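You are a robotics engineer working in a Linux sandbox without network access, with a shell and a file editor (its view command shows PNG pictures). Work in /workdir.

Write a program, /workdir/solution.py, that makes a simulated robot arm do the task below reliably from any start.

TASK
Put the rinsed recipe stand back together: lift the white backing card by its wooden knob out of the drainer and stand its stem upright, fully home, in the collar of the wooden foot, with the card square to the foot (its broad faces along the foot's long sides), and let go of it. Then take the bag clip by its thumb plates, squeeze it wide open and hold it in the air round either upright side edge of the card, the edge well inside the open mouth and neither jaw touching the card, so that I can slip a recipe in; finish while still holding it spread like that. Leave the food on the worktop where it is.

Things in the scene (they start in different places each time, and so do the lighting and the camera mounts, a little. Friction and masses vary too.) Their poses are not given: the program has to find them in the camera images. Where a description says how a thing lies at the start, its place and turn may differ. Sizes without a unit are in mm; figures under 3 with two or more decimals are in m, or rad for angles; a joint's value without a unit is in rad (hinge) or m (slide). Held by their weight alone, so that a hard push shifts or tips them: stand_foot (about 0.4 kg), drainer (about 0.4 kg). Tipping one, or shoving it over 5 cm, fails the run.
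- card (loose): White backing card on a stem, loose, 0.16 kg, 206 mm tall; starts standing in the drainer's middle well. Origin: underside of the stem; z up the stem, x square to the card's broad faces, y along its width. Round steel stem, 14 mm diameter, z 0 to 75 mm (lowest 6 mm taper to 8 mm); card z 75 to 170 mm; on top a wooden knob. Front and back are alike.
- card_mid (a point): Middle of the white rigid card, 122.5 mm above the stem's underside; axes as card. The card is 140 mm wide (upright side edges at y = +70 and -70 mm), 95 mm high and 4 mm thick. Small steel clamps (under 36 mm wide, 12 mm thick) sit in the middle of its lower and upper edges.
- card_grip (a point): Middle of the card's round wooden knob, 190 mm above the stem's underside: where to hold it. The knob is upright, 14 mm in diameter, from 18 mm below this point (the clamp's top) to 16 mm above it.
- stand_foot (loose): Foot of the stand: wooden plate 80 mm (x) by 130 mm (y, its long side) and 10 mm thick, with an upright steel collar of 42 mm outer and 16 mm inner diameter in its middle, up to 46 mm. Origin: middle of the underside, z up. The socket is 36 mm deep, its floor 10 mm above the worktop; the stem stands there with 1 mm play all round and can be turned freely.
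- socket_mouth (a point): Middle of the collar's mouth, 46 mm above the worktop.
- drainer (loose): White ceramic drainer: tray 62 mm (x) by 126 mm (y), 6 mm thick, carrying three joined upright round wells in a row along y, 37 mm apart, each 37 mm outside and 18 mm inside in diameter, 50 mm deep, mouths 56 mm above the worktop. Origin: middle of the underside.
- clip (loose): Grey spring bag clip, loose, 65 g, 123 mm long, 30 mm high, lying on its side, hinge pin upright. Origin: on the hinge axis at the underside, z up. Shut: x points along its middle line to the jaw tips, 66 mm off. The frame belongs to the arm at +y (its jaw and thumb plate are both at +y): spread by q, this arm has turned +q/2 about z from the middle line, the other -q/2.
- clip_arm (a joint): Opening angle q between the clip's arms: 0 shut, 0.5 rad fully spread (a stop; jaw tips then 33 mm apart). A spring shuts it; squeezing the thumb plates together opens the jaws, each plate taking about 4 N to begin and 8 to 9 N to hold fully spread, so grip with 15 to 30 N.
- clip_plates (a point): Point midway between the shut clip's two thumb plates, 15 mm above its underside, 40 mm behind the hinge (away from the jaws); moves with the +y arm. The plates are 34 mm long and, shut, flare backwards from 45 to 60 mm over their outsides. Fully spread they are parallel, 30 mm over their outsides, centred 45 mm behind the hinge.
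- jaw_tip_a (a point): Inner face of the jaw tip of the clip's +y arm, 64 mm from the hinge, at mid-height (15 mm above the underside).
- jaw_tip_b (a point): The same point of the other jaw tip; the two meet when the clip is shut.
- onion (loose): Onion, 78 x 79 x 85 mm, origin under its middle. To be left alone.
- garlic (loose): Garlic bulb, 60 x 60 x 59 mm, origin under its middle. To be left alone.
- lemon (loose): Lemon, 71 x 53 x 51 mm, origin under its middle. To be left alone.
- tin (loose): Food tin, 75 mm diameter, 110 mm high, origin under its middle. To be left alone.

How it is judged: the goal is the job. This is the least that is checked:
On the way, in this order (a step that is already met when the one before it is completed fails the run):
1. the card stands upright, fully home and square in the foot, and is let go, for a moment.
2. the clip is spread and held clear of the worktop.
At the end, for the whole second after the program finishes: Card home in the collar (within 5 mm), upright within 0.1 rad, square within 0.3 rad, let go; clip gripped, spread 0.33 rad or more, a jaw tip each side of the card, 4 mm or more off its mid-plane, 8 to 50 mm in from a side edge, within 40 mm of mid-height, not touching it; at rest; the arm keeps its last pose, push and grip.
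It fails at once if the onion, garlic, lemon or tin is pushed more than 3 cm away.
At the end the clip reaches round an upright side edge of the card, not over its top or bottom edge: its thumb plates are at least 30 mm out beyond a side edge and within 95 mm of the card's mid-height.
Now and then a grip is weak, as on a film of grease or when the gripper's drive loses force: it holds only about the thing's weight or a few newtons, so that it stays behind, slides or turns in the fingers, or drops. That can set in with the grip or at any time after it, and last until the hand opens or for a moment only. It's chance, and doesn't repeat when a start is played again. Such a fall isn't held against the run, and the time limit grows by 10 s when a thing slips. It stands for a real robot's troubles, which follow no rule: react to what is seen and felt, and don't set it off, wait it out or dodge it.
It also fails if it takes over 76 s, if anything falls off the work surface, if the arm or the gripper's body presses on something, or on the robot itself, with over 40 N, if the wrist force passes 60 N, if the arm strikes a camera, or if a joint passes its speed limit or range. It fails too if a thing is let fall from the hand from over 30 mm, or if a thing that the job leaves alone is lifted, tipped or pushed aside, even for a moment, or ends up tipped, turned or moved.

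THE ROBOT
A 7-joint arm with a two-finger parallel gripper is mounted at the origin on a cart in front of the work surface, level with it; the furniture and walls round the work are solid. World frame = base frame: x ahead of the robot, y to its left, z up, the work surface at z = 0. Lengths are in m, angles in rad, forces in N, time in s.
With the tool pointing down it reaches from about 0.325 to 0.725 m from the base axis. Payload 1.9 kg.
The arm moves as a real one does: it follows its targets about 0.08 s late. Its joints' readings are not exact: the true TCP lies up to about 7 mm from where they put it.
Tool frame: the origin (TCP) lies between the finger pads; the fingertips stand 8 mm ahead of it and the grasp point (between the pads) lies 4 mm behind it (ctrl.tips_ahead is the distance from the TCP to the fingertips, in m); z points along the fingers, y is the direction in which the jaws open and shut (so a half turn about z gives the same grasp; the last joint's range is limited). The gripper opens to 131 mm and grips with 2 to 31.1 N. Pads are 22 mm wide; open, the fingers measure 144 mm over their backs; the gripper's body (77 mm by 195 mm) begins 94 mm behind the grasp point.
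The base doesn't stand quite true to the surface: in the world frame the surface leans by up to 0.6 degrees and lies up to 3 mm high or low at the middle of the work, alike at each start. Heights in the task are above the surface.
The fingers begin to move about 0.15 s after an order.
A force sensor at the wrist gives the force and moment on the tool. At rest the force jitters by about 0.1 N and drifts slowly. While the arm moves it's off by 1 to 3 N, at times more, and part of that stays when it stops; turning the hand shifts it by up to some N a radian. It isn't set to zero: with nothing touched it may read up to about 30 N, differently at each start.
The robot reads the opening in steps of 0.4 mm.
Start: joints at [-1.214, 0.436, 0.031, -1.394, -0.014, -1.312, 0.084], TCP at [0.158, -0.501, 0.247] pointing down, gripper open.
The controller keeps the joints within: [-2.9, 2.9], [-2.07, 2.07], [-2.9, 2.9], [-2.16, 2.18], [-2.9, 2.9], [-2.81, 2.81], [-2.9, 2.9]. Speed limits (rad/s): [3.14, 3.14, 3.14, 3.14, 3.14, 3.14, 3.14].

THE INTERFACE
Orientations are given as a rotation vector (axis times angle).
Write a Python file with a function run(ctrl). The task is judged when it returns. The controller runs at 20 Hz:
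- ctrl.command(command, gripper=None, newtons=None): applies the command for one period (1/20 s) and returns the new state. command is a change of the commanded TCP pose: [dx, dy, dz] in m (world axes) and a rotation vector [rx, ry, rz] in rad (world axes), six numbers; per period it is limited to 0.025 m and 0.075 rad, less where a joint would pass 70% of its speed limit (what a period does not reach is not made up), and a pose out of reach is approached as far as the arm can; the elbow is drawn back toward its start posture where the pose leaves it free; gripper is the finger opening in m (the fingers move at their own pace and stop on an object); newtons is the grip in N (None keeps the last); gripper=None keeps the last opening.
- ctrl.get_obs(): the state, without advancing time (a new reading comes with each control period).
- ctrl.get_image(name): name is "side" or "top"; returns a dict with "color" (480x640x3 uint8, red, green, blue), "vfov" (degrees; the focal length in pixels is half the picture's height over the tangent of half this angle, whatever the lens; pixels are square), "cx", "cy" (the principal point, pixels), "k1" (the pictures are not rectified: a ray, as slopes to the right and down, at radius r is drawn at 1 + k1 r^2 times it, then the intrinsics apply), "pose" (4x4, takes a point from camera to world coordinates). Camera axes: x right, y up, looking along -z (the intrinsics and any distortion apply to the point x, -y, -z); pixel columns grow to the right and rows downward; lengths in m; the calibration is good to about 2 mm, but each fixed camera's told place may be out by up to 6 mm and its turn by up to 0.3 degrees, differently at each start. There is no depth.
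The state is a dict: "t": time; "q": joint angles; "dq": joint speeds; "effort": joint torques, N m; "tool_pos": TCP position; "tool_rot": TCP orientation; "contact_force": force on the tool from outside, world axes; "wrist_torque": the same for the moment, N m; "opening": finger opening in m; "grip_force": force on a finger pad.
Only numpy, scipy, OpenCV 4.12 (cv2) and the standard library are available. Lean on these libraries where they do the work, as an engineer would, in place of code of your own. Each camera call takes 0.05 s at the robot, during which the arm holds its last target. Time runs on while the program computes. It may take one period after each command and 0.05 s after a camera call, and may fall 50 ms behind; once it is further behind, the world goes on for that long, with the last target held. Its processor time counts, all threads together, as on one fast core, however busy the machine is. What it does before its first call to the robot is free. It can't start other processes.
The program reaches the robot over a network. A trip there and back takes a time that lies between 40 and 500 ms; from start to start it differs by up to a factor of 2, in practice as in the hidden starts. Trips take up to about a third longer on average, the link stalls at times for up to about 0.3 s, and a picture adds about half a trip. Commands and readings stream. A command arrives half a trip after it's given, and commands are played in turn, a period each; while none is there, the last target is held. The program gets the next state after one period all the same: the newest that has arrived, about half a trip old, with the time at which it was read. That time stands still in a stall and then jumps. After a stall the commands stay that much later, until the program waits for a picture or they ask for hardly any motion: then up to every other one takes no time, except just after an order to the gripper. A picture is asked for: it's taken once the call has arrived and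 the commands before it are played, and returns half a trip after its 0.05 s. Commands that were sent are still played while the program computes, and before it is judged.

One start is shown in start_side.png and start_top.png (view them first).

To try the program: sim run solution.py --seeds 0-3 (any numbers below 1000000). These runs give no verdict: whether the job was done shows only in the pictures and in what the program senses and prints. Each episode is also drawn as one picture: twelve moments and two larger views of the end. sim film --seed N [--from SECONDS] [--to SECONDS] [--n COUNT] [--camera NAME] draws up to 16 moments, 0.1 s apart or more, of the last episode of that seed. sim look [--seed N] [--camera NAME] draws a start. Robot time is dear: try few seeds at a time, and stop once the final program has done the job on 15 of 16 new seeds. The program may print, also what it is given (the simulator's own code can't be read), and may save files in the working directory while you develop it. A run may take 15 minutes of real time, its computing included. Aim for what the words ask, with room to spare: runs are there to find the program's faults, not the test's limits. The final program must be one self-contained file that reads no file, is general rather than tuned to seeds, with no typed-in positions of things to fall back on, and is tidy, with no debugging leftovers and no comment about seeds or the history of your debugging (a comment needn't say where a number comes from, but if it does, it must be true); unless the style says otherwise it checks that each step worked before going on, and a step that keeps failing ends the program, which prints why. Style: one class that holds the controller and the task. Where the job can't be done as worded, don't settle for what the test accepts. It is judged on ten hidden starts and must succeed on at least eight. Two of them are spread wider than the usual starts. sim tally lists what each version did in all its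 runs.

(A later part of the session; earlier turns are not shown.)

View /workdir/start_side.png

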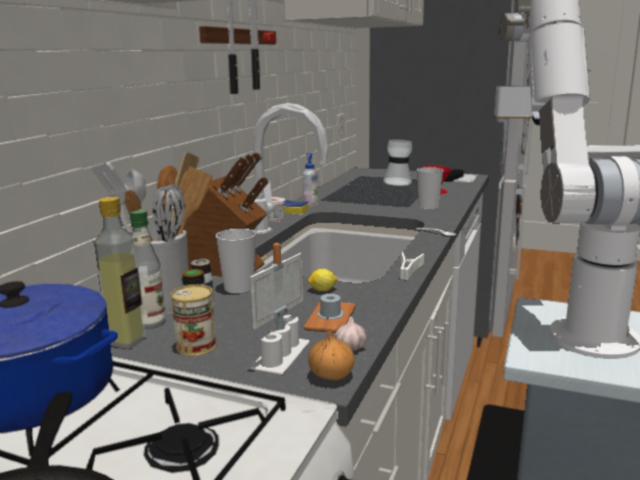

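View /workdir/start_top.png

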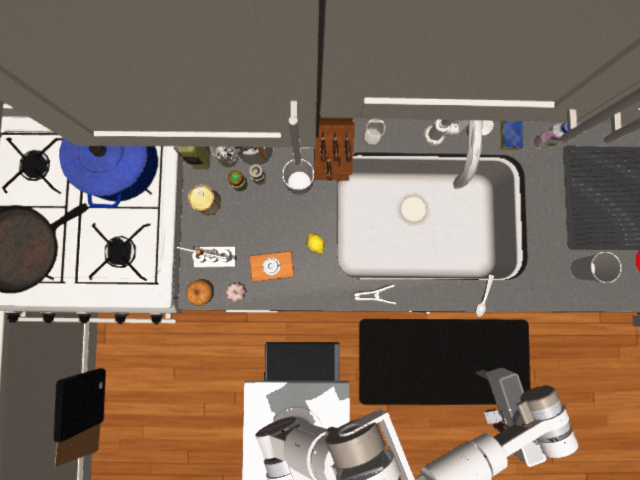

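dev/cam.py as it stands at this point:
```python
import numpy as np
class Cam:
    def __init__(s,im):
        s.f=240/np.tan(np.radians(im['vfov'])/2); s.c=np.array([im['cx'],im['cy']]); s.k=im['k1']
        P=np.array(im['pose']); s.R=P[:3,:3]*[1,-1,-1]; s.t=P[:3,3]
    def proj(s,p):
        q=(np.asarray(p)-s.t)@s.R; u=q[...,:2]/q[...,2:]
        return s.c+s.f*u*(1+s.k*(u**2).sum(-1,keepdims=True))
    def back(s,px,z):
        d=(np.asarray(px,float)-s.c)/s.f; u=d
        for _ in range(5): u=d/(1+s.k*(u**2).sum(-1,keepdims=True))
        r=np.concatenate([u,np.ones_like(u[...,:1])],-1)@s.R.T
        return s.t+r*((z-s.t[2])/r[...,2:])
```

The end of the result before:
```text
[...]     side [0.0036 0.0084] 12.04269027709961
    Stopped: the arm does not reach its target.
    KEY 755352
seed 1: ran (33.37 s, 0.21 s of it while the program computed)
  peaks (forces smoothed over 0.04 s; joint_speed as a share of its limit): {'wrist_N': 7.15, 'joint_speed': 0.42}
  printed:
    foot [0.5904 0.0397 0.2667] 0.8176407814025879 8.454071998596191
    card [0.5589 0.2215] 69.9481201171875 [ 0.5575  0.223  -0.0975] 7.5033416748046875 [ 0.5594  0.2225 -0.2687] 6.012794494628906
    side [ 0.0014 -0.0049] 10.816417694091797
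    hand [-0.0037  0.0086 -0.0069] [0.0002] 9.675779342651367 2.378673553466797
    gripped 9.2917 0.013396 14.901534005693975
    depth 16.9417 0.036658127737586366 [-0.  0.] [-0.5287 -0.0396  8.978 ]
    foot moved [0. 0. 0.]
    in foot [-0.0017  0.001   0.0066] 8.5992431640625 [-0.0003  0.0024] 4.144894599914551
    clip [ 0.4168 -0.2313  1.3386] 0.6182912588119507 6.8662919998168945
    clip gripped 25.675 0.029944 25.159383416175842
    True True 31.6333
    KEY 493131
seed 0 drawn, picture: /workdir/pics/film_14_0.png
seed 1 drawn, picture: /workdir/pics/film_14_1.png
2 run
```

```bash
cd /workdir; cat > dev/lg.py <<'E'
import sys,pickle,numpy as np
np.set_printoptions(precision=2,suppress=True,linewidth=220,floatmode='fixed')
log,pics=pickle.load(open(f'data/r{sys.argv[1]}.pkl','rb')); a,b=map(float,sys.argv[2:4]); k=int(sys.argv[4]) if len(sys.argv)>4 else 1
p=np.array([0.15865,-0.50042,0.24632]); f0=None
for i,(o,c,g) in enumerate(log):
    p=p+c[:3]
    if a<=o['t']<=b:
        if f0 is None: f0=o['contact_force'],o['wrist_torque']
        if i%k==0: print('%.2f'%o['t'],'cmd',p*1e3,'err',(o['tool_pos']-p)*1e3,'F',o['contact_force']-f0[0],'M',o['wrist_torque']-f0[1],'%.1f %.1f'%(o['opening']*1e3,o['grip_force']),g,'dq %.3f'%np.abs(o['dq']).max())
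E
python3 dev/lg.py 0 4 8 2; python3 dev/lg.py 1 12.8 17.6
```

View /workdir/pics/film_14_1.png

```text
4.00 cmd [553.28 152.70 268.00] err [-1.30 -0.80  0.36] F [0.00 0.00 0.00] M [0.00 0.00 0.00] 59.9 0.0 None dq 0.083
4.10 cmd [553.28 152.70 268.00] err [-1.18 -0.88  0.49] F [ 0.39 -0.27  0.08] M [ 0.00 -0.00  0.01] 59.9 0.0 None dq 0.074
4.19 cmd [553.28 152.70 268.00] err [-1.17 -0.71  0.38] F [ 0.34 -0.18  0.03] M [-0.00 -0.01  0.00] 59.9 0.0 None dq 0.073
4.29 cmd [553.28 152.70 268.00] err [-1.15 -0.61  0.29] F [ 0.48 -0.04 -0.11] M [ 0.00 -0.02  0.01] 59.9 0.0 None dq 0.073
4.40 cmd [553.28 152.70 268.00] err [-1.15 -0.50  0.22] F [ 0.30 -0.09  0.03] M [ 0.00 -0.02  0.00] 59.9 0.0 None dq 0.068
4.50 cmd [553.28 152.70 268.00] err [-1.15 -0.44  0.19] F [ 0.75 -0.18 -0.02] M [ 0.00 -0.01  0.01] 59.9 0.0 None dq 0.064
4.60 cmd [553.28 152.70 268.00] err [-1.14 -0.40  0.18] F [ 0.70 -0.07 -0.16] M [-0.01 -0.02  0.01] 59.9 0.0 None dq 0.063
4.69 cmd [553.28 152.70 268.00] err [-1.14 -0.39  0.17] F [ 0.45 -0.23 -0.07] M [ 0.00 -0.02  0.00] 59.9 0.0 None dq 0.062
4.80 cmd [553.28 152.70 268.00] err [-1.14 -0.38  0.16] F [ 0.69 -0.11 -0.21] M [-0.00 -0.02  0.01] 59.9 0.0 None dq 0.058
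4.90 cmd [553.28 152.70 268.00] err [-1.13 -0.36  0.17] F [ 0.61 -0.09 -0.23] M [-0.01 -0.01  0.01] 59.9 0.0 None dq 0.058
5.00 cmd [553.28 152.70 268.00] err [-1.13 -0.37  0.17] F [ 0.40 -0.13  0.01] M [ 0.00 -0.01  0.01] 59.9 0.0 None dq 0.052
5.09 cmd [553.28 152.70 268.00] err [-1.12 -0.36  0.17] F [ 0.59 -0.13 -0.14] M [-0.01 -0.02  0.00] 59.9 0.0 None dq 0.051
5.20 cmd [553.28 152.70 268.00] err [-1.11 -0.36  0.17] F [ 0.30 -0.22 -0.35] M [-0.01 -0.01  0.00] 59.9 0.0 None dq 0.050
5.30 cmd [553.28 152.70 268.00] err [-1.13 -0.37  0.17] F [ 0.62 -0.09 -0.33] M [-0.01 -0.02  0.01] 59.9 0.0 None dq 0.046
5.40 cmd [553.28 152.70 268.00] err [-1.13 -0.37  0.16] F [ 0.40 -0.07 -0.31] M [-0.01 -0.02  0.01] 59.9 0.0 None dq 0.044
5.50 cmd [553.28 152.70 268.00] err [-1.12 -0.36  0.16] F [ 0.34 -0.30 -0.41] M [-0.01 -0.02  0.01] 59.9 0.0 None dq 0.041
5.59 cmd [553.28 152.70 268.00] err [-1.13 -0.37  0.17] F [ 0.12 -0.22 -0.20] M [-0.01 -0.02  0.01] 59.9 0.0 None dq 0.043
5.70 cmd [553.28 152.70 268.00] err [-1.14 -0.37  0.17] F [ 0.26 -0.10 -0.16] M [-0.00 -0.01  0.00] 59.9 0.0 None dq 0.041
12.83 cmd [594.06  31.15 258.93] err [-1.10 -0.39  5.66] F [0.00 0.00 0.00] M [0.00 0.00 0.00] 13.4 14.9 None dq 0.081
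12.88 cmd [594.06  31.15 257.43] err [-1.12 -0.35  5.64] F [-0.06  0.12  0.03] M [ 0.00  0.01 -0.00] 13.4 14.9 None dq 0.080
12.94 cmd [594.06  31.15 255.93] err [-1.11 -0.35  5.38] F [0.01 0.46 0.25] M [0.01 0.00 0.01] 13.4 14.9 None dq 0.081
12.98 cmd [594.06  31.15 254.43] err [-1.11 -0.36  5.63] F [ 0.11 -0.54  0.13] M [ 0.00 -0.00 -0.00] 13.4 14.9 None dq 0.078
13.03 cmd [594.06  31.15 252.93] err [-1.11 -0.38  5.64] F [-0.48  0.06  0.65] M [0.00 0.01 0.01] 13.4 14.9 None dq 0.079
13.09 cmd [594.06  31.15 251.43] err [-1.12 -0.38  5.38] F [-0.22  0.97 -0.21] M [ 0.01 -0.00  0.01] 13.4 14.9 None dq 0.079
13.14 cmd [594.06  31.17 249.93] err [-1.12 -0.39  5.38] F [-0.44  0.53  0.55] M [ 0.01  0.01 -0.00] 13.4 14.9 None dq 0.078
13.19 cmd [594.06  31.17 248.43] err [-1.12 -0.39  5.37] F [-0.83  0.25  0.09] M [-0.00  0.02 -0.01] 13.4 14.9 None dq 0.082
13.24 cmd [594.06  31.17 246.93] err [-1.11 -0.39  5.37] F [0.08 0.34 0.13] M [ 0.00  0.00 -0.01] 13.4 14.9 None dq 0.077
13.29 cmd [594.06  31.17 245.43] err [-1.12 -0.39  5.37] F [-0.11  0.64  0.19] M [ 0.01  0.01 -0.00] 13.4 14.9 None dq 0.079
13.33 cmd [594.06  31.17 243.93] err [-1.12 -0.38  5.62] F [0.03 0.38 0.05] M [-0.00  0.00  0.01] 13.4 14.9 None dq 0.078
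13.39 cmd [594.06  31.17 242.43] err [-1.11 -0.37  5.37] F [-0.48  0.48 -0.03] M [ 0.01  0.01 -0.01] 13.4 14.9 None dq 0.079
13.44 cmd [594.06  31.17 240.93] err [-1.12 -0.36  5.37] F [-0.74 -0.01 -0.15] M [0.01 0.00 0.01] 13.4 14.9 None dq 0.077
13.49 cmd [594.06  31.17 240.93] err [-1.12 -0.38  3.87] F [-0.72  0.21  0.19] M [0.01 0.01 0.00] 13.4 14.9 None dq 0.078
13.53 cmd [594.06  31.17 240.93] err [-1.12 -0.37  2.62] F [-0.41  0.24  0.03] M [ 0.01  0.00 -0.00] 13.4 14.9 None dq 0.078
13.59 cmd [594.06  31.17 240.43] err [-1.16 -0.37  1.40] F [-0.32 -0.46 -0.34] M [ 0.01 -0.01 -0.00] 13.4 14.9 None dq 0.051
13.64 cmd [594.06  31.17 239.93] err [-1.37 -0.34  0.92] F [-0.36  0.11 -0.71] M [ 0.01  0.02 -0.00] 13.4 14.9 None dq 0.016
13.69 cmd [594.06  31.17 239.43] err [-1.36 -0.34  1.27] F [-0.32  0.26 -0.31] M [0.02 0.02 0.01] 13.4 14.9 None dq 0.015
13.74 cmd [594.06  31.17 238.93] err [-1.01 -0.38  1.97] F [-0.02  0.12  0.27] M [ 0.02 -0.01 -0.00] 13.4 14.9 None dq 0.027
13.79 cmd [594.06  31.17 238.43] err [-0.86 -0.44  2.30] F [ 0.08  0.44 -0.38] M [ 0.01 -0.01  0.01] 13.4 14.9 None dq 0.023
13.84 cmd [594.06  31.17 237.93] err [-1.00 -0.42  2.18] F [-0.31  0.29 -0.72] M [0.01 0.01 0.00] 13.4 14.9 None dq 0.024
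13.89 cmd [594.06  31.17 237.43] err [-1.13 -0.38  1.96] F [-0.46  0.10 -0.59] M [ 0.01  0.01 -0.02] 13.4 14.9 None dq 0.026
13.94 cmd [594.06  31.17 236.93] err [-1.15 -0.35  1.89] F [-0.51  0.34 -0.55] M [ 0.02  0.01 -0.00] 13.4 14.9 None dq 0.027
13.98 cmd [594.06  31.17 236.43] err [-1.12 -0.35  1.99] F [-0.47  0.49  0.19] M [ 0.01 -0.00 -0.00] 13.4 14.9 None dq 0.025
14.04 cmd [594.06  31.17 235.93] err [-1.10 -0.38  1.95] F [-0.29  0.10  0.32] M [ 0.01  0.00 -0.00] 13.4 14.9 None dq 0.024
14.09 cmd [594.06  31.17 235.43] err [-1.10 -0.40  1.95] F [-0.49  0.35  0.31] M [ 0.00 -0.01  0.00] 13.4 14.9 None dq 0.025
14.14 cmd [594.06  31.17 234.93] err [-1.11 -0.39  1.93] F [-0.61  0.28  0.16] M [0.01 0.01 0.00] 13.4 14.9 None dq 0.025
14.19 cmd [594.06  31.17 234.43] err [-1.12 -0.38  1.91] F [-0.00  0.17  0.61] M [ 0.01  0.01 -0.00] 13.4 14.9 None dq 0.026
14.24 cmd [594.06  31.17 233.93] err [-1.12 -0.37  1.91] F [-0.25  0.53  0.33] M [ 0.00 -0.00  0.01] 13.4 14.9 None dq 0.024
14.29 cmd [594.06  31.17 233.43] err [-1.09 -0.41  1.93] F [-0.44  0.67  0.38] M [-0.01  0.01 -0.00] 13.4 14.9 None dq 0.026
14.34 cmd [594.06  31.17 232.93] err [-1.07 -0.46  1.95] F [-0.77  0.20  0.31] M [-0.02 -0.01 -0.00] 13.4 14.9 None dq 0.026
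14.39 cmd [594.06  31.17 232.43] err [-1.06 -0.49  1.96] F [-0.58 -0.01  0.05] M [-0.01 -0.01 -0.01] 13.4 14.9 None dq 0.023
14.44 cmd [594.06  31.17 231.93] err [-1.04 -0.51  1.98] F [-0.84  0.24 -0.51] M [-0.02 -0.03 -0.01] 13.4 14.9 None dq 0.026
14.49 cmd [594.06  31.17 231.43] err [-1.01 -0.53  1.99] F [-0.49  0.26  0.20] M [-0.04 -0.03 -0.01] 13.4 14.9 None dq 0.025
14.54 cmd [594.06  31.17 230.93] err [-0.98 -0.54  2.02] F [-0.30  0.42  0.19] M [-0.05 -0.05 -0.00] 13.4 14.9 None dq 0.027
14.59 cmd [594.06  31.17 230.43] err [-0.95 -0.55  2.04] F [-0.12  0.40  0.02] M [-0.05 -0.06 -0.00] 13.4 14.9 None dq 0.026
14.64 cmd [594.06  31.17 229.93] err [-0.93 -0.56  2.05] F [-0.29  0.44  0.53] M [-0.07 -0.07  0.01] 13.4 14.9 None dq 0.025
14.69 cmd [594.06  31.17 228.43] err [-0.91 -0.56  3.07] F [-0.04 -0.08  0.13] M [-0.07 -0.09  0.00] 13.4 14.9 None dq 0.029
14.74 cmd [594.06  31.17 226.93] err [-0.89 -0.57  4.07] F [-0.15 -0.23  0.72] M [-0.07 -0.11  0.01] 13.4 14.9 None dq 0.026
14.79 cmd [594.06  31.17 225.43] err [-0.86 -0.56  5.04] F [ 0.22 -0.33  0.33] M [-0.08 -0.12 -0.00] 13.4 14.9 None dq 0.041
14.84 cmd [594.06  31.17 223.93] err [-0.81 -0.56  5.60] F [0.06 0.31 0.68] M [-0.08 -0.12  0.00] 13.4 14.9 None dq 0.066
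14.89 cmd [594.06  31.17 222.43] err [-0.87 -0.52  5.60] F [ 0.06 -0.15  0.17] M [-0.09 -0.14 -0.01] 13.4 14.9 None dq 0.076
14.94 cmd [594.06  31.17 220.93] err [-0.96 -0.47  5.39] F [-0.57 -0.21 -0.03] M [-0.10 -0.15 -0.02] 13.4 14.9 None dq 0.075
14.99 cmd [594.06  31.17 219.43] err [-1.00 -0.44  5.26] F [ 0.20 -0.32  0.37] M [-0.09 -0.17  0.00] 13.4 14.9 None dq 0.073
15.03 cmd [594.06  31.17 217.93] err [-0.99 -0.43  5.54] F [ 0.15 -0.66  0.21] M [-0.10 -0.17 -0.01] 13.4 14.9 None dq 0.075
15.09 cmd [594.06  31.17 216.43] err [-0.98 -0.44  5.35] F [ 0.07 -0.73  0.70] M [-0.10 -0.18  0.00] 13.4 14.9 None dq 0.076
15.14 cmd [594.06  31.17 214.93] err [-0.98 -0.43  5.38] F [ 0.05 -0.59  0.47] M [-0.11 -0.18 -0.00] 13.4 14.9 None dq 0.076
15.19 cmd [594.06  31.17 213.43] err [-1.00 -0.43  5.37] F [-0.02 -0.31 -0.37] M [-0.09 -0.19  0.01] 13.4 14.9 None dq 0.073
15.24 cmd [594.06  31.17 211.93] err [-0.99 -0.42  5.38] F [ 0.35  0.15 -0.34] M [-0.09 -0.20 -0.01] 13.4 14.9 None dq 0.071
15.29 cmd [594.06  31.17 210.43] err [-1.00 -0.41  5.38] F [-0.18  0.15 -0.12] M [-0.09 -0.19 -0.01] 13.4 14.9 None dq 0.075
15.34 cmd [594.06  31.17 208.93] err [-1.00 -0.41  5.40] F [ 0.36 -0.45 -0.36] M [-0.09 -0.21  0.00] 13.4 14.9 None dq 0.074
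15.39 cmd [594.06  31.17 207.43] err [-1.00 -0.40  5.40] F [ 0.32 -0.31  0.36] M [-0.10 -0.22  0.01] 13.4 14.9 None dq 0.074
15.44 cmd [594.06  31.17 205.93] err [-1.00 -0.40  5.41] F [ 0.54 -0.34  0.80] M [-0.09 -0.23  0.01] 13.4 14.9 None dq 0.077
15.49 cmd [594.06  31.17 205.93] err [-1.00 -0.40  3.91] F [ 0.27 -0.41  0.24] M [-0.11 -0.23  0.00] 13.4 14.9 None dq 0.074
15.53 cmd [594.06  31.17 205.93] err [-1.00 -0.40  2.66] F [ 0.05  0.13 -0.05] M [-0.09 -0.23  0.00] 13.4 14.9 None dq 0.076
15.53 cmd [594.06  31.17 205.43] err [-1.00 -0.40  3.16] F [ 0.05  0.13 -0.05] M [-0.09 -0.23  0.00] 13.4 14.9 None dq 0.076
15.64 cmd [594.06  31.17 204.93] err [-1.18 -0.34  0.96] F [-0.13 -0.35 -0.48] M [-0.10 -0.28 -0.00] 13.8 14.9 None dq 0.016
15.68 cmd [594.06  31.17 204.43] err [-1.16 -0.34  1.34] F [ 0.06 -0.01 -0.50] M [-0.10 -0.27 -0.01] 13.4 14.9 None dq 0.008
15.74 cmd [594.06  31.17 203.93] err [-1.04 -0.38  2.03] F [-0.10  0.13 -0.20] M [-0.10 -0.23 -0.01] 13.4 14.9 None dq 0.016
15.79 cmd [594.06  31.17 203.43] err [-0.96 -0.45  2.36] F [ 0.08 -0.11  0.00] M [-0.10 -0.22 -0.00] 13.4 14.9 None dq 0.024
15.84 cmd [594.06  31.17 202.93] err [-0.98 -0.44  2.36] F [-0.15 -0.39 -0.10] M [-0.09 -0.23 -0.01] 13.4 14.9 None dq 0.025
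15.89 cmd [594.06  31.17 202.43] err [-1.02 -0.40  2.22] F [-0.23 -0.12 -0.39] M [-0.10 -0.25 -0.01] 13.4 14.9 None dq 0.027
15.93 cmd [594.06  31.17 201.93] err [-1.03 -0.37  2.25] F [-0.18  0.07  0.28] M [-0.10 -0.27 -0.01] 13.4 14.9 None dq 0.021
15.99 cmd [594.06  31.17 201.43] err [-1.04 -0.38  2.15] F [-0.03 -0.46  0.15] M [-0.09 -0.25 -0.00] 13.4 14.9 None dq 0.023
16.04 cmd [594.06  31.17 200.93] err [-1.04 -0.40  2.16] F [-0.30 -0.30  0.02] M [-0.11 -0.25 -0.01] 13.4 14.9 None dq 0.024
16.09 cmd [594.06  31.17 200.43] err [-1.05 -0.40  2.14] F [-0.21 -0.66  0.19] M [-0.10 -0.26 -0.00] 13.4 14.9 None dq 0.022
16.14 cmd [594.06  31.17 199.93] err [-1.04 -0.39  2.13] F [ 0.02 -0.48  0.02] M [-0.11 -0.25  0.00] 13.4 14.9 None dq 0.024
16.19 cmd [594.06  31.17 199.43] err [-1.05 -0.38  2.12] F [ 0.12 -0.37  0.28] M [-0.10 -0.27 -0.01] 13.4 14.9 None dq 0.026
16.24 cmd [594.06  31.17 198.93] err [-1.05 -0.39  2.12] F [0.01 0.13 0.56] M [-0.11 -0.26 -0.00] 13.4 14.9 None dq 0.023
16.28 cmd [594.06  31.17 198.43] err [-1.06 -0.40  2.22] F [0.15 0.09 1.43] M [-0.08 -0.25  0.00] 13.4 14.9 None dq 0.011
16.34 cmd [594.06  31.17 197.93] err [-0.88 -0.51  2.70] F [ 0.00 -0.13  2.10] M [-0.09 -0.20 -0.00] 13.4 14.9 None dq 0.012
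16.39 cmd [594.06  31.17 197.43] err [-0.69 -0.59  3.17] F [-0.12  0.03  3.57] M [-0.09 -0.15 -0.00] 13.4 14.9 None dq 0.017
16.44 cmd [594.06  31.17 197.43] err [-0.54 -0.68  3.14] F [-0.24 -0.08  4.98] M [-0.09 -0.10 -0.01] 13.4 14.9 None dq 0.020
16.49 cmd [594.06  31.17 197.43] err [-0.35 -0.75  3.10] F [-0.64  0.04  6.83] M [-0.08 -0.04 -0.01] 13.4 14.9 None dq 0.020
16.54 cmd [594.06  31.17 197.58] err [-0.15 -0.83  2.92] F [-0.79 -0.05  8.55] M [-0.09  0.02 -0.00] 13.4 14.9 None dq 0.020
16.59 cmd [594.06  31.17 197.73] err [-0.05 -0.89  2.75] F [-0.61  0.02  9.07] M [-0.08  0.02  0.01] 13.4 14.9 None dq 0.006
16.63 cmd [594.06  31.17 197.88] err [-0.02 -0.92  2.60] F [-0.51  0.08  8.98] M [-0.07  0.04  0.00] 13.4 14.9 None dq 0.006
16.68 cmd [594.06  31.17 198.03] err [-0.03 -0.91  2.45] F [-0.66  0.07  9.22] M [-0.08  0.03 -0.00] 13.4 14.9 None dq 0.006
16.73 cmd [594.06  31.17 198.18] err [-0.05 -0.89  2.30] F [-0.62 -0.04  9.34] M [-0.09  0.02 -0.01] 13.4 14.9 None dq 0.004
16.79 cmd [594.06  31.17 198.33] err [-0.07 -0.88  2.15] F [-0.82  0.12  9.21] M [-0.08  0.04  0.00] 13.4 14.9 None dq 0.006
16.84 cmd [594.06  31.17 198.48] err [-0.09 -0.88  2.00] F [-0.68 -0.06  8.98] M [-0.08  0.02 -0.01] 13.4 14.9 None dq 0.004
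16.89 cmd [594.06  31.17 198.63] err [-0.17 -0.87  1.85] F [-0.41  0.07  8.99] M [-0.07  0.01 -0.01] 13.4 14.9 None dq 0.006
16.94 cmd [594.06  31.17 198.78] err [-0.26 -0.85  1.71] F [-0.66 -0.03  8.93] M [-0.07 -0.02 -0.01] 13.4 14.9 None dq 0.008
16.99 cmd [594.06  31.17 198.78] err [-0.29 -0.81  1.71] F [-0.62 -0.11  8.35] M [-0.08 -0.03 -0.01] 13.4 14.9 0.06 dq 0.004
17.04 cmd [594.06  31.17 198.78] err [-0.35 -0.78  1.71] F [-0.73 -0.34  7.97] M [-0.07 -0.04 -0.01] 13.4 14.9 None dq 0.007
17.09 cmd [594.06  31.17 198.78] err [-0.40 -0.75  1.72] F [-0.59 -0.20  7.69] M [-0.07 -0.05 -0.00] 13.4 14.9 None dq 0.005
17.14 cmd [594.06  31.17 198.78] err [-0.44 -0.72  1.72] F [-0.49 -0.09  7.47] M [-0.08 -0.07  0.01] 13.4 14.9 None dq 0.004
17.19 cmd [594.06  31.17 198.78] err [-0.46 -0.72  1.72] F [-0.54  0.25  7.31] M [-0.08 -0.06 -0.00] 13.4 14.9 None dq 0.006
17.23 cmd [594.06  31.17 198.78] err [-0.76 -0.44  1.35] F [0.34 0.01 2.49] M [ 0.01 -0.06 -0.00] 15.0 0.0 None dq 0.048
17.29 cmd [594.06  31.17 198.78] err [-1.84  0.30 -0.64] F [-0.06 -0.18  1.36] M [ 0.02 -0.02  0.00] 23.6 0.0 None dq 0.038
17.34 cmd [594.06  31.17 198.78] err [-2.12  0.35 -1.19] F [-0.56 -0.09  0.64] M [0.01 0.02 0.00] 33.5 0.0 None dq 0.005
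17.39 cmd [594.06  31.17 198.78] err [-1.72  0.13 -0.69] F [ 0.12 -0.30  1.57] M [ 0.02 -0.01  0.01] 43.7 0.0 None dq 0.011
17.44 cmd [594.06  31.17 198.78] err [-1.87 -0.06 -0.62] F [-0.45  0.00  1.98] M [ 0.00  0.01 -0.00] 53.6 0.0 None dq 0.006
17.49 cmd [594.06  31.17 198.78] err [-1.94 -0.04 -0.99] F [0.09 0.04 1.70] M [ 0.01 -0.00  0.01] 57.9 0.0 None dq 0.006
17.54 cmd [594.06  31.17 198.78] err [-1.99 -0.06 -0.96] F [-0.49  0.34  1.76] M [ 0.01  0.01 -0.00] 59.1 0.0 None dq 0.006
17.58 cmd [594.06  31.17 198.78] err [-1.78 -0.10 -0.60] F [-0.08  0.26  1.85] M [0.02 0.01 0.00] 59.5 0.0 None dq 0.012
```

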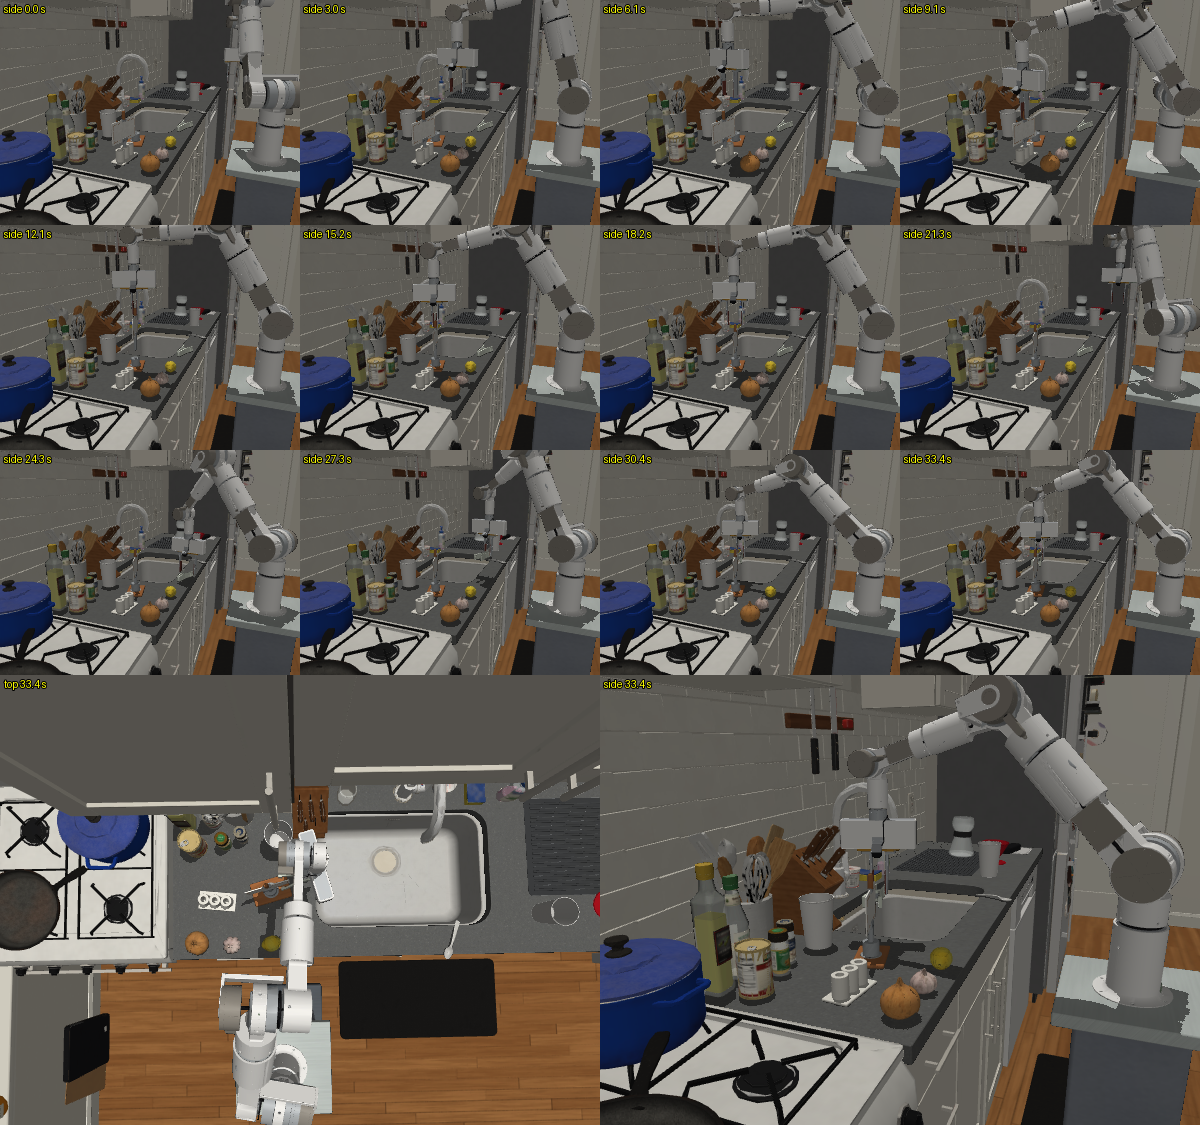

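```bash
cd /workdir; cat > dev/v5.py <<'E'
import sys,pickle,cv2; sys.path.insert(0,'dev')
from cam import *
log,pics=pickle.load(open(f'data/r{sys.argv[1]}.pkl','rb'))
n=int(sys.argv[2]); rows=[]
for name in ('top','side'):
    T=[]
    for _,sh,o in [p for p in pics if p[0]==name][-n:]:
        u0=np.round(Cam(sh).proj(o['tool_pos']+[0,.07,0])).astype(int); w=45
        T.append(cv2.resize(sh['color'][u0[1]-w:u0[1]+w,u0[0]-w:u0[0]+w,::-1],None,fx=6.5,fy=6.5,interpolation=cv2.INTER_CUBIC))
    rows.append(np.hstack(T))
cv2.imwrite('z1.png',np.vstack(rows))
E
python3 dev/v5.py 1 3; python3 dev/lg.py 1 24.6 32 3
```

View /workdir/z1.png

```text
24.62 cmd [ 411.32 -278.82   20.93] err [-1.21 -0.34  1.48] F [0.00 0.00 0.00] M [0.00 0.00 0.00] 85.1 0.0 None dq 0.044
24.77 cmd [ 411.32 -278.82   20.93] err [-1.13 -0.39  0.19] F [0.28 0.06 0.51] M [-0.00  0.00 -0.00] 85.1 0.0 None dq 0.006
24.93 cmd [ 411.32 -278.82   20.93] err [-1.16 -0.37  0.06] F [-0.18  0.13  0.29] M [0.01 0.00 0.01] 85.1 0.0 0.0 dq 0.006
25.07 cmd [ 411.32 -278.82   20.93] err [-1.21 -0.35 -0.04] F [ 0.14 -0.22  0.38] M [-0.01  0.00  0.01] 85.1 0.0 None dq 0.005
25.23 cmd [ 411.32 -278.82   20.93] err [-1.28 -0.32 -0.16] F [-0.10 -0.02  0.55] M [-0.01  0.00  0.01] 71.7 0.0 None dq 0.006
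25.38 cmd [ 411.32 -278.82   20.93] err [-1.34 -0.33 -0.15] F [-0.16  0.07 -0.04] M [ 0.00 -0.00  0.00] 40.6 7.1 None dq 0.007
25.52 cmd [ 411.32 -278.82   20.93] err [-1.26 -0.25 -0.04] F [ 0.22  0.17 -0.08] M [-0.01  0.01  0.01] 29.9 25.2 None dq 0.006
25.68 cmd [ 411.32 -278.82   20.93] err [-1.23 -0.31  0.06] F [ 0.21  0.10 -0.33] M [-0.03  0.02  0.01] 29.9 25.2 None dq 0.006
25.82 cmd [ 411.32 -278.82   27.33] err [-1.18 -0.37 -6.26] F [ 0.25  0.03 -0.17] M [-0.02  0.01  0.01] 29.9 25.2 None dq 0.007
25.98 cmd [ 411.32 -278.82   45.15] err [ -2.43   0.47 -20.14] F [-0.20  0.24 -1.50] M [-0.03  0.03  0.03] 29.9 25.2 None dq 0.171
26.12 cmd [ 411.32 -278.82   70.49] err [ -1.44  -0.03 -29.82] F [-0.13 -0.41 -1.40] M [-0.04  0.00 -0.00] 29.9 25.2 None dq 0.315
26.27 cmd [ 411.32 -278.82   97.83] err [ -1.31  -0.43 -31.15] F [ 0.90 -0.78 -0.80] M [-0.04  0.00  0.01] 29.9 25.2 None dq 0.421
26.43 cmd [ 411.32 -278.82  121.22] err [ -1.15  -0.61 -26.82] F [-0.22 -0.21 -0.58] M [-0.03  0.01  0.01] 29.9 25.2 None dq 0.430
26.57 cmd [ 411.32 -278.82  135.55] err [ -1.12  -0.80 -17.63] F [-0.05  0.37 -1.01] M [-0.02  0.01  0.01] 29.9 25.2 None dq 0.349
26.73 cmd [ 411.32 -278.82  138.43] err [-1.17 -1.02 -3.13] F [-0.49 -0.39 -0.02] M [-0.05  0.01  0.00] 29.9 25.2 None dq 0.171
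26.80 cmd [ 411.32 -278.82  138.43] err [-1.00 -0.64  0.10] F [-0.41 -0.52  0.37] M [-0.04 -0.00 -0.00] 29.9 25.2 None dq 0.075
27.52 cmd [ 415.57 -276.73  138.43] err [-5.40 -2.47  0.19] F [-0.12 -0.32 -0.67] M [-0.04 -0.00 -0.00] 29.9 25.2 None dq 0.006
27.67 cmd [ 428.03 -270.60  138.43] err [-15.01  -7.83   0.33] F [-0.20 -0.82  0.10] M [-0.07  0.04  0.01] 29.9 25.2 None dq 0.080
27.82 cmd [ 447.79 -260.88  138.43] err [-22.56 -11.24   0.20] F [-1.05 -0.51  0.11] M [-0.05  0.03  0.00] 29.9 25.2 None dq 0.174
27.96 cmd [ 473.44 -248.28  138.43] err [-30.14 -14.79   0.07] F [-0.24 -0.18  0.74] M [-0.05  0.03  0.00] 29.9 25.2 None dq 0.265
28.12 cmd [ 503.12 -233.69  138.43] err [-33.37 -16.15  -0.11] F [0.44 0.28 0.15] M [-0.03  0.03 -0.01] 29.9 25.2 None dq 0.367
28.27 cmd [ 534.69 -218.17  138.43] err [-35.70 -17.09  -0.42] F [-0.53 -1.04 -0.43] M [-0.05  0.02 -0.02] 29.9 25.2 None dq 0.461
28.42 cmd [ 565.88 -202.83  138.43] err [-35.53 -16.74  -0.83] F [-0.08 -0.72 -0.12] M [-0.04  0.01 -0.03] 29.9 25.2 None dq 0.540
28.57 cmd [ 594.44 -188.79  138.43] err [-41.98 -19.50  -1.05] F [-1.38 -1.40 -0.09] M [-0.08  0.11 -0.02] 29.9 25.2 None dq 0.553
28.72 cmd [ 618.32 -177.06  138.43] err [-35.47 -15.80  -1.74] F [0.11 0.39 0.13] M [ 0.02 -0.02 -0.04] 29.9 25.2 None dq 0.580
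28.87 cmd [ 635.78 -168.47  138.43] err [-27.36 -12.18  -2.26] F [ 0.61 -0.45  0.42] M [-0.03  0.00 -0.04] 29.9 25.2 None dq 0.537
29.01 cmd [ 645.57 -163.66  138.43] err [-17.99  -6.94  -2.85] F [ 1.12  0.67 -0.02] M [-0.03 -0.02 -0.06] 29.9 25.2 None dq 0.435
29.17 cmd [ 647.47 -162.72  138.43] err [-6.21 -1.05 -3.30] F [ 0.22  0.48 -0.35] M [-0.02 -0.02 -0.06] 29.9 25.2 None dq 0.241
29.32 cmd [ 647.47 -162.72  138.43] err [-1.52  0.61 -1.93] F [-0.25 -0.30 -0.35] M [-0.03  0.01 -0.07] 29.9 25.2 None dq 0.044
29.47 cmd [ 647.47 -162.72  138.43] err [-1.45 -0.30 -1.11] F [ 0.05  0.12 -0.58] M [-0.04  0.02 -0.05] 29.9 25.2 None dq 0.027
29.62 cmd [ 647.47 -162.72  138.43] err [-1.33 -0.47 -0.43] F [ 0.18 -0.10 -0.39] M [-0.02  0.00 -0.06] 29.9 25.2 None dq 0.021
30.18 cmd [ 647.20 -161.76  138.43] err [-0.90 -1.33  0.20] F [-0.02  0.14 -0.51] M [-0.02  0.02 -0.06] 29.9 25.2 None dq 0.003
30.33 cmd [ 645.84 -156.89  138.43] err [ 0.39 -5.91  0.31] F [-0.04 -0.28 -0.35] M [-0.04 -0.00 -0.05] 29.9 25.2 None dq 0.032
30.48 cmd [ 643.54 -148.69  138.43] err [ 1.46 -9.47  0.31] F [ 0.53  0.21 -0.37] M [-0.04  0.01 -0.06] 29.9 25.2 None dq 0.108
30.63 cmd [ 640.68 -138.50  138.43] err [  2.09 -11.35   0.35] F [ 0.44 -0.68 -0.16] M [-0.03  0.02 -0.06] 29.9 25.2 None dq 0.146
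30.78 cmd [ 637.74 -128.02  138.43] err [  2.23 -11.63   0.44] F [-0.79 -0.51  0.32] M [-0.03  0.02 -0.06] 29.9 25.2 None dq 0.163
30.93 cmd [ 635.21 -118.98  138.43] err [  2.09 -10.38   0.50] F [ 0.63 -0.41 -0.67] M [-0.02  0.01 -0.06] 29.9 25.2 None dq 0.140
31.08 cmd [ 633.50 -112.88  138.43] err [ 1.03 -7.57  0.40] F [ 0.60  0.17 -0.82] M [-0.01  0.02 -0.06] 29.9 25.2 None dq 0.112
31.23 cmd [ 632.90 -110.73  138.43] err [-0.19 -3.00  0.38] F [-0.19  0.13 -0.02] M [-0.02  0.01 -0.06] 29.9 25.2 None dq 0.059
31.38 cmd [ 632.90 -110.73  138.43] err [-0.97 -1.02  0.60] F [-0.04 -1.07  0.22] M [-0.06 -0.01 -0.10] 29.9 25.2 None dq 0.017
31.53 cmd [ 632.90 -110.73  138.43] err [-1.10 -0.90  0.55] F [-0.07 -0.71  0.12] M [-0.06 -0.02 -0.09] 29.9 25.2 None dq 0.014
```

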